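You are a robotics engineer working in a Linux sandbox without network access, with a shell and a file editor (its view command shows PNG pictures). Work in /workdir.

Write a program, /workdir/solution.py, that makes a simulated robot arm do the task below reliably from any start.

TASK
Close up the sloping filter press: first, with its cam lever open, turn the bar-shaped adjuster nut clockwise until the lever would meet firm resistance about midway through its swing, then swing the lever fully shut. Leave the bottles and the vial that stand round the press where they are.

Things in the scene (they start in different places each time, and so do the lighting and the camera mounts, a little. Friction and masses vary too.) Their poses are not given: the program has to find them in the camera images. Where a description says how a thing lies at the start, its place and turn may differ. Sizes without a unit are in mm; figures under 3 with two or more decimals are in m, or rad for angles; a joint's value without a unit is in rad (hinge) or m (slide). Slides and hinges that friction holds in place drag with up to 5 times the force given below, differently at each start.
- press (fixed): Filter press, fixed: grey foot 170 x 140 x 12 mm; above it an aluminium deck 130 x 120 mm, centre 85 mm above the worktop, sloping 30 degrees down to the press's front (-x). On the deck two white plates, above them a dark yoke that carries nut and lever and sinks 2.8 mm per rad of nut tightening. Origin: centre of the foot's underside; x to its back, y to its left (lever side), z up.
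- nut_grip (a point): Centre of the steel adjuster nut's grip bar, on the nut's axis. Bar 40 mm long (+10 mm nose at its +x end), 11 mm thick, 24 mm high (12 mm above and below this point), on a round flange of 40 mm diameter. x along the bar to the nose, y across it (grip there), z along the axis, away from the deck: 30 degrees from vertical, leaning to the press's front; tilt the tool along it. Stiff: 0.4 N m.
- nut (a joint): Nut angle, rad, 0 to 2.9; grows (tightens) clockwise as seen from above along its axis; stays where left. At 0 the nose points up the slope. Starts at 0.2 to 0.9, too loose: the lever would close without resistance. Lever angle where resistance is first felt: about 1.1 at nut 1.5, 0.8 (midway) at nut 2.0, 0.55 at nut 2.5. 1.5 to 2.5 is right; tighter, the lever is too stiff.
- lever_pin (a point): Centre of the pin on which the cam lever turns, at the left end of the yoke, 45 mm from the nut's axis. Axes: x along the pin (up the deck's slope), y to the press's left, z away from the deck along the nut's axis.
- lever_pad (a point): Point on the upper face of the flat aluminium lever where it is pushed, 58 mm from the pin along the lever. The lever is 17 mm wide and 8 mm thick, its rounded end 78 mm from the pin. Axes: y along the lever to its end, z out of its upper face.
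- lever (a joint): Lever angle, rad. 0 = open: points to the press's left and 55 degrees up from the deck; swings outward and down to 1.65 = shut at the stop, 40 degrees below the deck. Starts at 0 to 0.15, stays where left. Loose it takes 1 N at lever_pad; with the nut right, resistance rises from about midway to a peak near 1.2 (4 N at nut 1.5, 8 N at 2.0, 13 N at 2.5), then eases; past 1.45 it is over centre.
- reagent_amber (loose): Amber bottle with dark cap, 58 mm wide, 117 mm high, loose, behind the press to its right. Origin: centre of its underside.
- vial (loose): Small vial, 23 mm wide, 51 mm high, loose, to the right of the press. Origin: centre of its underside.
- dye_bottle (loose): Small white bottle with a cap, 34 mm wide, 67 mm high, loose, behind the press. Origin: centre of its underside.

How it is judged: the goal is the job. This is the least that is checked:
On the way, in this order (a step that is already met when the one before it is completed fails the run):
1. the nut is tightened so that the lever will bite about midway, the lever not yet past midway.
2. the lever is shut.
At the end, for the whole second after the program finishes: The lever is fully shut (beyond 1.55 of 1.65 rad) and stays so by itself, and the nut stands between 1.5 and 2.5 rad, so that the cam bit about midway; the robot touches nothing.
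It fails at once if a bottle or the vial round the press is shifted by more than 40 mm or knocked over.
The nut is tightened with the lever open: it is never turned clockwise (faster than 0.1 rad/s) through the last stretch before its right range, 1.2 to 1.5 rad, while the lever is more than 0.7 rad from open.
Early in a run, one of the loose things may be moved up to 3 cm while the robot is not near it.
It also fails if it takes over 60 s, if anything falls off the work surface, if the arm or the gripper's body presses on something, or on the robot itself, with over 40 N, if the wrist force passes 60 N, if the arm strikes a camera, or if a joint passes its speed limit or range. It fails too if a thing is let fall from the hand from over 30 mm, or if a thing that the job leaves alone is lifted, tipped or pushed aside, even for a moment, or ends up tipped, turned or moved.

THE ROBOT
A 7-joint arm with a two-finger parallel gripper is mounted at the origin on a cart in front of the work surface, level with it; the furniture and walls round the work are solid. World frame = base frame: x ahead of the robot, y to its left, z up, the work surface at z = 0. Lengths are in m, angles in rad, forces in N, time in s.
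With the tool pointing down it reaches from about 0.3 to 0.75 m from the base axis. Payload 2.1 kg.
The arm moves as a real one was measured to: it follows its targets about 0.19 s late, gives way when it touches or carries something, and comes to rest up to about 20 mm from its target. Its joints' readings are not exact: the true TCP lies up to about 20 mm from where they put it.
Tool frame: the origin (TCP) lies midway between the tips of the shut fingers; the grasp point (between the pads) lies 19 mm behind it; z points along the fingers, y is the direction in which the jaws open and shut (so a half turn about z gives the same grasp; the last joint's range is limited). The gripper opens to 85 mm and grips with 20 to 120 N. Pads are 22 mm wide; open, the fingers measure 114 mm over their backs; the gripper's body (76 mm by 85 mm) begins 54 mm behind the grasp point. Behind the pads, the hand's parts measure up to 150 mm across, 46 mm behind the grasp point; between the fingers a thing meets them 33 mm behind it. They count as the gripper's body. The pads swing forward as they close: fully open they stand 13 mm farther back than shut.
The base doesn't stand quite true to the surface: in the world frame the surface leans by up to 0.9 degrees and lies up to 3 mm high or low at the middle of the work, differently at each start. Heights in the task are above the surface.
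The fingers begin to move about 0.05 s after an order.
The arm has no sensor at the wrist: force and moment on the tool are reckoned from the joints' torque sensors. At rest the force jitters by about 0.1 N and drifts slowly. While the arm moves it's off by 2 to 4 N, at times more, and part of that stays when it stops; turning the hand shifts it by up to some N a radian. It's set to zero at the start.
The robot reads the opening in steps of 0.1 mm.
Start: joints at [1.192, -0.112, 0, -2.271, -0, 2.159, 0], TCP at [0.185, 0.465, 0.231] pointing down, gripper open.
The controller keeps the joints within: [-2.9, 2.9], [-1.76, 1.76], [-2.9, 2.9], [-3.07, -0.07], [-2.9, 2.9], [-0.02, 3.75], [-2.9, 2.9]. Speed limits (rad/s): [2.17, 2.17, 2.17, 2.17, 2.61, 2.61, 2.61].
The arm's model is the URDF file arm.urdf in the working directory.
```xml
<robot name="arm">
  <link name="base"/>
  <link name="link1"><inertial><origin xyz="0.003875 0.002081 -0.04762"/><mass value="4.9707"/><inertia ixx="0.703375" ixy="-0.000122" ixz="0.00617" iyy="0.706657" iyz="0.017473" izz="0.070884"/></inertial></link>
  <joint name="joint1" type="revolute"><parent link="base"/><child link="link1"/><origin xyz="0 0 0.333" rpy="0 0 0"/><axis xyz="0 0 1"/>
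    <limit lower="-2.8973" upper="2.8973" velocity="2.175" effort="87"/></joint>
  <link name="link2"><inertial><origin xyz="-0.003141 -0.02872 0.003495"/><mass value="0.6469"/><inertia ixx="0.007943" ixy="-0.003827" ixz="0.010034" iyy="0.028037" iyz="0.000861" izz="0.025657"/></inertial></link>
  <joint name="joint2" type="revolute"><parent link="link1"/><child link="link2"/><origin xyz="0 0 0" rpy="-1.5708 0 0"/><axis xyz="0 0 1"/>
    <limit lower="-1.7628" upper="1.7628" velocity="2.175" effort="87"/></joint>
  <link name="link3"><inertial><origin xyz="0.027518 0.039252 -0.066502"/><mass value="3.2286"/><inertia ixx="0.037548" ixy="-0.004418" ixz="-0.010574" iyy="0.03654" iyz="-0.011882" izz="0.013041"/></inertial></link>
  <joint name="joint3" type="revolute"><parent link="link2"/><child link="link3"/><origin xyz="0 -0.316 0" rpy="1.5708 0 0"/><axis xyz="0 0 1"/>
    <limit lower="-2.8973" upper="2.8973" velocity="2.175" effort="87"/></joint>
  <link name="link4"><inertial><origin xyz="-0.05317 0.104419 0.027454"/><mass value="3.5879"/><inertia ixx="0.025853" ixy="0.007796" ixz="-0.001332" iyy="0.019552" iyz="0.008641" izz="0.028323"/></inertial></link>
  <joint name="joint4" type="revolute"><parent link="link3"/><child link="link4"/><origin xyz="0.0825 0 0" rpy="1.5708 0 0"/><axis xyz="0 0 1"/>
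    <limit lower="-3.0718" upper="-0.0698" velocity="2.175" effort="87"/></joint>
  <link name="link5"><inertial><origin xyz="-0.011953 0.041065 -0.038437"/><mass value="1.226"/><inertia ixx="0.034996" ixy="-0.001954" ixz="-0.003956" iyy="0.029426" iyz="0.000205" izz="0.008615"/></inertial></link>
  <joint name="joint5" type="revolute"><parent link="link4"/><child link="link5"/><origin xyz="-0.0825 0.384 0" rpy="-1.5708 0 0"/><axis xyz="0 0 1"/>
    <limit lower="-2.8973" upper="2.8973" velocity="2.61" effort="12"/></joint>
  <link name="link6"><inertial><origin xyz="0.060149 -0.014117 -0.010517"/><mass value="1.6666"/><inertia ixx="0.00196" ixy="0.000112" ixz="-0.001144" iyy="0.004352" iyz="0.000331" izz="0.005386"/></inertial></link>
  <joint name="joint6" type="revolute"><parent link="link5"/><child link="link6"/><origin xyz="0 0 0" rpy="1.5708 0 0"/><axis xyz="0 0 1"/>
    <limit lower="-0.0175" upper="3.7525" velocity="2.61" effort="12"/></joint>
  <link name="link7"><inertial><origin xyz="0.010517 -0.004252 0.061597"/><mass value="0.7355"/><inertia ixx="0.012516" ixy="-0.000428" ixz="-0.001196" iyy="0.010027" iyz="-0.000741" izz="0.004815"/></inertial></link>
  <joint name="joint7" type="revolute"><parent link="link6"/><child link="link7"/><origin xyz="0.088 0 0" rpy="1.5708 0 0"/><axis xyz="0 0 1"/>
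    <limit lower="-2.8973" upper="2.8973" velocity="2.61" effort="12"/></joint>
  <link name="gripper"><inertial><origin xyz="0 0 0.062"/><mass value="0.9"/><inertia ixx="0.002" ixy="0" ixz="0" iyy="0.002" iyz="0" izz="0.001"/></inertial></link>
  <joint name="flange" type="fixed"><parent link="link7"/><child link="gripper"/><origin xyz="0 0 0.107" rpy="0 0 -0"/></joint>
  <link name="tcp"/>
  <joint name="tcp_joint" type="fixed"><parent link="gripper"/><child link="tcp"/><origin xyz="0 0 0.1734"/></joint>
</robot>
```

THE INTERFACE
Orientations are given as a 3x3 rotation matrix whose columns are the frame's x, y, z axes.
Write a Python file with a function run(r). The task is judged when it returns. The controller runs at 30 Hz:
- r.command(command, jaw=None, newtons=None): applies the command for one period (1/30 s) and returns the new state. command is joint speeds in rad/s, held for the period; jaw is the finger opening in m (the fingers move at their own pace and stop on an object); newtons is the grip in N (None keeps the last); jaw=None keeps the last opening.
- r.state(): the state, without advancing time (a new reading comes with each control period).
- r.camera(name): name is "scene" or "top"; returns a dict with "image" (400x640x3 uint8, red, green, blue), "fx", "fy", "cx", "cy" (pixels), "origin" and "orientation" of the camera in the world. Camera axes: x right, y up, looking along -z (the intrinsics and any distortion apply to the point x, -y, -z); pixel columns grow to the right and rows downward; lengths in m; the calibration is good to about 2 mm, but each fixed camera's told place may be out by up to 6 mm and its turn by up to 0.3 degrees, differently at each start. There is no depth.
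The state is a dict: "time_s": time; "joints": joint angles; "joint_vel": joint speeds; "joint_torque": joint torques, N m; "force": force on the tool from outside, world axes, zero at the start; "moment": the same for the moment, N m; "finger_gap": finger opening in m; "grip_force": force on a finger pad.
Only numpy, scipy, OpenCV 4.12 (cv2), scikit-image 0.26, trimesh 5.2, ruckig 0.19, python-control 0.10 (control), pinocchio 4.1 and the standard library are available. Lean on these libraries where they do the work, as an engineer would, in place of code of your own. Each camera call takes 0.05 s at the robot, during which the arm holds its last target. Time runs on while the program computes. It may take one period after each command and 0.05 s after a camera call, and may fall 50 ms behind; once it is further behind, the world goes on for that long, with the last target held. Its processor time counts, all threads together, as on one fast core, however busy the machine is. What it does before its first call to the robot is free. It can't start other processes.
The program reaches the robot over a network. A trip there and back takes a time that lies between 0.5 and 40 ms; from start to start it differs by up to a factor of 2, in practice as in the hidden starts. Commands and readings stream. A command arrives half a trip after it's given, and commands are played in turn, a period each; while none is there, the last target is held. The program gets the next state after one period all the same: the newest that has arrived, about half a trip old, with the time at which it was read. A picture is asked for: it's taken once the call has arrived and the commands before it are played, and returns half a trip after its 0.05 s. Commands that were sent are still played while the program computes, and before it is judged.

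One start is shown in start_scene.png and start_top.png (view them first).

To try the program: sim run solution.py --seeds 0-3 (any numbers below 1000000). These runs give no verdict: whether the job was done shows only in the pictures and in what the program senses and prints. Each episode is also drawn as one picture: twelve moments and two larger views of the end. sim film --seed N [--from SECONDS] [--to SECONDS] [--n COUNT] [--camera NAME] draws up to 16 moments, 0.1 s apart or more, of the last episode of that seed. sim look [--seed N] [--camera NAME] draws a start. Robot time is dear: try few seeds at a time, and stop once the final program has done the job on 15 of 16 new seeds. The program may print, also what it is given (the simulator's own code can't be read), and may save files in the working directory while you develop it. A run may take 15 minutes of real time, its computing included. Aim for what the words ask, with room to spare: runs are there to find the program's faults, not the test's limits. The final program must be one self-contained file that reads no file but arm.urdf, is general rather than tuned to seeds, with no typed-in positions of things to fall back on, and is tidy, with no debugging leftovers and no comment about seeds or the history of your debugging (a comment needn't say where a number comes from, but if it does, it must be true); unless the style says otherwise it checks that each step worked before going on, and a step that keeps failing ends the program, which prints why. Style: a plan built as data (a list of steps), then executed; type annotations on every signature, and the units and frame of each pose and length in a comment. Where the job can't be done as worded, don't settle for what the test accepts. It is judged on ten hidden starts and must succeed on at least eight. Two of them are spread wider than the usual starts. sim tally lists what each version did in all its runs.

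View /workdir/start_scene.png

View /workdir/start_top.png

```bash
cd /workdir; ls -la; sim --help; sim run --help; sim look --help; sim film --help; nproc; python -V
```

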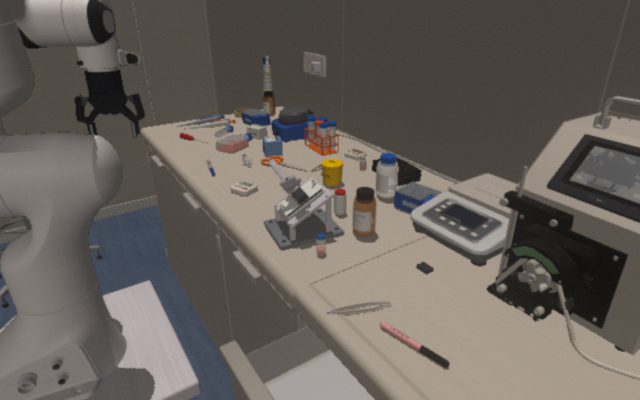

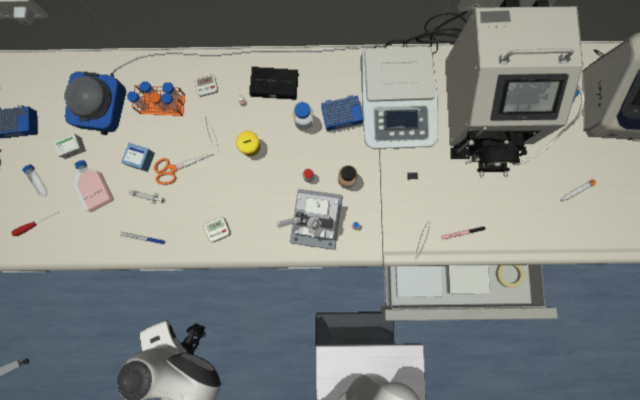

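```text
total 688
drwxr-xr-x  3 agent agent   4096 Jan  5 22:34 .
drwxr-xr-x 23 root  root    4096 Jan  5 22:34 ..
-rw-r--r--  1 agent agent   3563 Jan  1  1970 arm.urdf
drwxr-xr-x  2 agent agent   4096 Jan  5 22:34 pics
-rw-r--r--  1 agent agent 357379 Jan  1  1970 start_scene.png
-rw-r--r--  1 agent agent 323704 Jan  1  1970 start_top.png
usage: sim [-h] {run,look,film,tally} ...

positional arguments:
  {run,look,film,tally}

options:
  -h, --help            show this help message and exit
usage: sim run [-h] [--seeds SEEDS] [--film] program

positional arguments:
  program

options:
  -h, --help     show this help message and exit
  --seeds SEEDS
  --film
usage: sim look [-h] [--seed SEED] [--camera CAMERA]

options:
  -h, --help       show this help message and exit
  --seed SEED
  --camera CAMERA
usage: sim film [-h] [--seed SEED] [--from START] [--to STOP] [--n N]
                [--camera CAMERA]

options:
  -h, --help       show this help message and exit
  --seed SEED
  --from START
  --to STOP
  --n N
  --camera CAMERA
4
Python 3.13.15
```

```bash
cd /workdir; sim look --seed 0; sim look --seed 0 --camera top; ls pics; cat > cap.py <<'E'
import numpy as np, pickle, time
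def run(r):
    d={'s':r.state()}
    for n in('scene','top'):
        d[n]=r.camera(n); d[n+'2']=r.camera(n)
        print({k:v for k,v in d[n].items() if k!='image'})
    print(d['s'])
    pickle.dump(d,open('cap_%d.pkl'%(int(d['top']['image'].sum())%100000),'wb'))
E
sim run cap.py --seeds 0; ls . pics; python -c "
import cv2
for n,(x,y) in dict(scene=(305,210),top=(315,215)).items():
    im=cv2.imread(f'start_{n}.png')[y-55:y+55,x-60:x+60]
    cv2.imwrite(f'/tmp/{n}.png',cv2.resize(im,None,fx=8,fy=8,interpolation=cv2.INTER_CUBIC))
"; pip list 2>/dev/null
```

View /tmp/scene.png

View /tmp/top.png

```text
picture: /workdir/pics/look_1.png
picture: /workdir/pics/look_2.png
look_1.png
look_2.png
seed 0: ran (1.5 s)
  peaks (forces smoothed over 0.04 s; joint_speed as a share of its limit): {'wrist_N': 0.03, 'joint_speed': 0.0}
  printed:
    {'fx': 426.0484688564717, 'fy': 426.0484688564717, 'cx': 330.1125828403768, 'cy': 191.18019501337997, 'origin': array([ 0.03729814, -0.6973409 ,  0.54962046]), 'orientation': array([[ 0.81825906,  0.25966593, -0.51286033],
           [-0.57378829,  0.31474513, -0.75611011],
           [-0.03491574,  0.9129672 ,  0.40653633]])}
    {'fx': 467.55622197360884, 'fy': 467.55622197360884, 'cx': 322.7562251735355, 'cy': 190.88006626074483, 'origin': array([0.39771174, 0.12477849, 1.41699342]), 'orientation': array([[ 0.00261475,  0.98743051, -0.15803212],
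           [-0.99997776,  0.00161238, -0.00647071],
           [-0.00613457,  0.15804552,  0.98741277]])}
    {'time_s': 0.0, 'joints': array([ 1.19199698e+00, -1.06183867e-01,  5.46318883e-06, -2.27014345e+00,
           -1.51437847e-07,  2.15928449e+00,  5.42275453e-06]), 'joint_vel': array([-0.0030608 , -0.00099927, -0.00248526,  0.00038034,  0.00145267,
            0.00491468,  0.00053925]), 'joint_torque': array([ -0.09408556, -27.28224757,  -0.18597194,  22.61135872,
             0.57250701,   2.48606786,  -0.04366972]), 'force': array([0., 0., 0.]), 'moment': array([-0.00275011, -0.00177888, -0.00413661]), 'grip_force': 0.0, 'finger_gap': 0.085422}
1 run
.:
arm.urdf
cap.py
cap_67247.pkl
pics
start_scene.png
start_top.png

pics:
look_1.png
look_2.png
```

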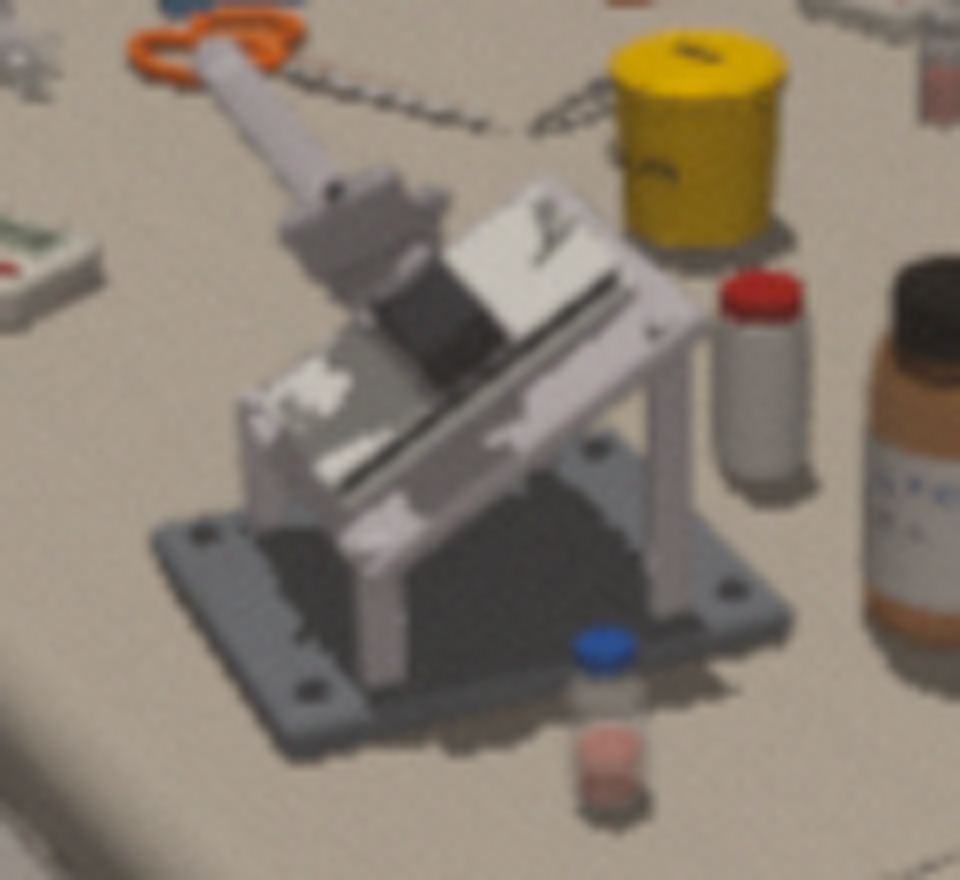

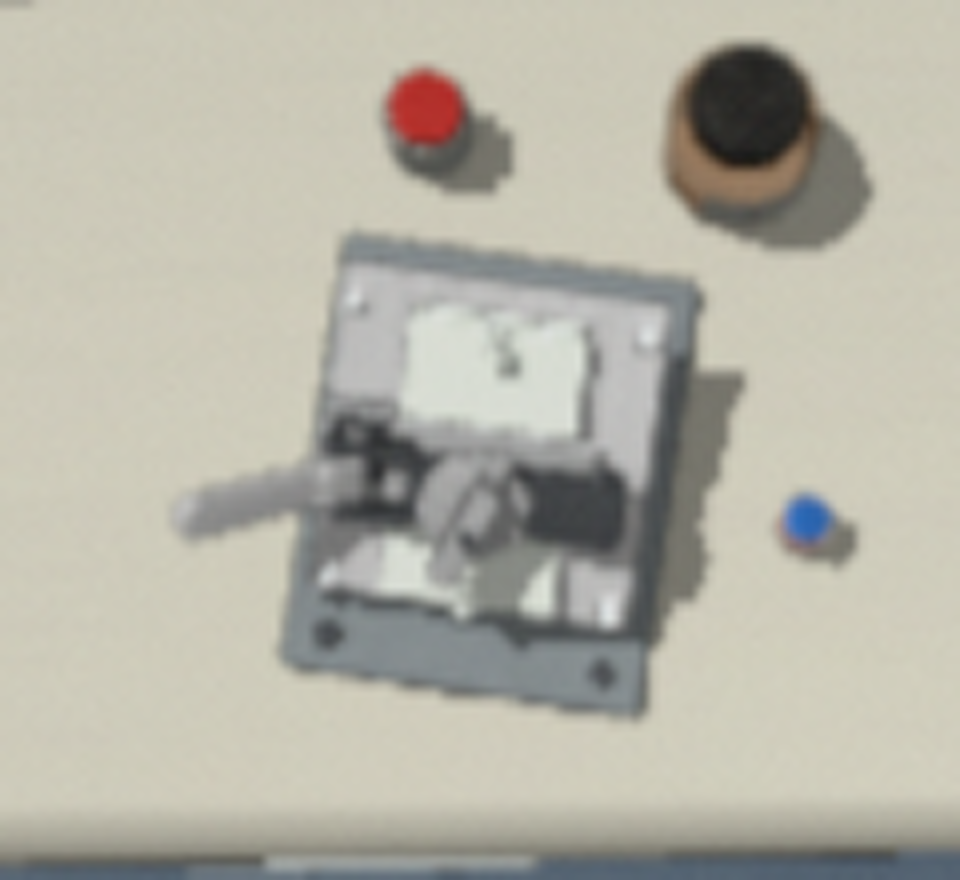

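```bash
cd /workdir; mkdir -p data; mv cap_*.pkl data/s0.pkl; for s in 1 2 3 4 5 6 7 8 9 10 11; do sim run cap.py --seeds $s >/dev/null; mv cap_*.pkl data/s$s.pkl; done; ls pics; python -c "
import pickle,cv2,numpy as np
np.set_printoptions(precision=3,suppress=True)
for n in('scene','top'):
    ims=[]
    for s in range(12):
        d=pickle.load(open(f'data/s{s}.pkl','rb'));c=d[n];ims.append(c['image'][:,:,::-1]);print(n,s,c['origin'],c['fx'],c['cx'],c['cy'],list(c)[7:], (c['image'].astype(float)-d[n+'2']['image']).std())
    cv2.imwrite(f'/tmp/{n}.png',np.vstack([np.hstack(ims[i*3:i*3+3]) for i in range(4)]))
"
```

View /tmp/scene.png

View /tmp/top.png

```text
look_1.png
look_2.png
scene 0 [ 0.037 -0.697  0.55 ] 426.0484688564717 330.1125828403768 191.18019501337997 [] 1.7871158953186306
scene 1 [ 0.06  -0.674  0.563] 426.0484688564717 330.1125828403768 191.18019501337997 [] 1.8400225116329345
scene 2 [ 0.031 -0.699  0.552] 426.0484688564717 330.1125828403768 191.18019501337997 [] 1.8453163410936
scene 3 [ 0.034 -0.684  0.552] 426.0484688564717 330.1125828403768 191.18019501337997 [] 1.8609048173844422
scene 4 [ 0.054 -0.669  0.588] 426.0484688564717 330.1125828403768 191.18019501337997 [] 1.8201040206061168
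scene 5 [ 0.044 -0.672  0.544] 426.0484688564717 330.1125828403768 191.18019501337997 [] 1.8193141945209326
scene 6 [ 0.061 -0.666  0.585] 426.0484688564717 330.1125828403768 191.18019501337997 [] 1.8031609694107673
scene 7 [ 0.019 -0.693  0.538] 426.0484688564717 330.1125828403768 191.18019501337997 [] 1.7847065312447241
scene 8 [ 0.025 -0.673  0.577] 426.0484688564717 330.1125828403768 191.18019501337997 [] 1.7535287646684599
scene 9 [ 0.039 -0.658  0.563] 426.0484688564717 330.1125828403768 191.18019501337997 [] 1.8117657676766181
scene 10 [ 0.03  -0.675  0.555] 426.0484688564717 330.1125828403768 191.18019501337997 [] 1.789836608362261
scene 11 [ 0.021 -0.666  0.572] 426.0484688564717 330.1125828403768 191.18019501337997 [] 1.893821580720957
top 0 [0.398 0.125 1.417] 467.55622197360884 322.7562251735355 190.88006626074483 [] 1.3669914442140507
top 1 [0.415 0.127 1.412] 467.55622197360884 322.7562251735355 190.88006626074483 [] 1.3858469355298153
top 2 [0.38  0.103 1.437] 467.55622197360884 322.7562251735355 190.88006626074483 [] 1.3843780568062567
top 3 [0.377 0.112 1.428] 467.55622197360884 322.7562251735355 190.88006626074483 [] 1.3934912519043108
top 4 [0.412 0.128 1.411] 467.55622197360884 322.7562251735355 190.88006626074483 [] 1.4290301964056995
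top 5 [0.374 0.106 1.435] 467.55622197360884 322.7562251735355 190.88006626074483 [] 1.437554763447252
top 6 [0.397 0.102 1.442] 467.55622197360884 322.7562251735355 190.88006626074483 [] 1.4064578457125876
top 7 [0.389 0.118 1.406] 467.55622197360884 322.7562251735355 190.88006626074483 [] 1.491308823135269
top 8 [0.38  0.133 1.429] 467.55622197360884 322.7562251735355 190.88006626074483 [] 1.4241172306886047
top 9 [0.386 0.127 1.435] 467.55622197360884 322.7562251735355 190.88006626074483 [] 1.4111597044847246
top 10 [0.401 0.112 1.444] 467.55622197360884 322.7562251735355 190.88006626074483 [] 1.3547995283599232
top 11 [0.366 0.13  1.404] 467.55622197360884 322.7562251735355 190.88006626074483 [] 1.4036713886602803
```

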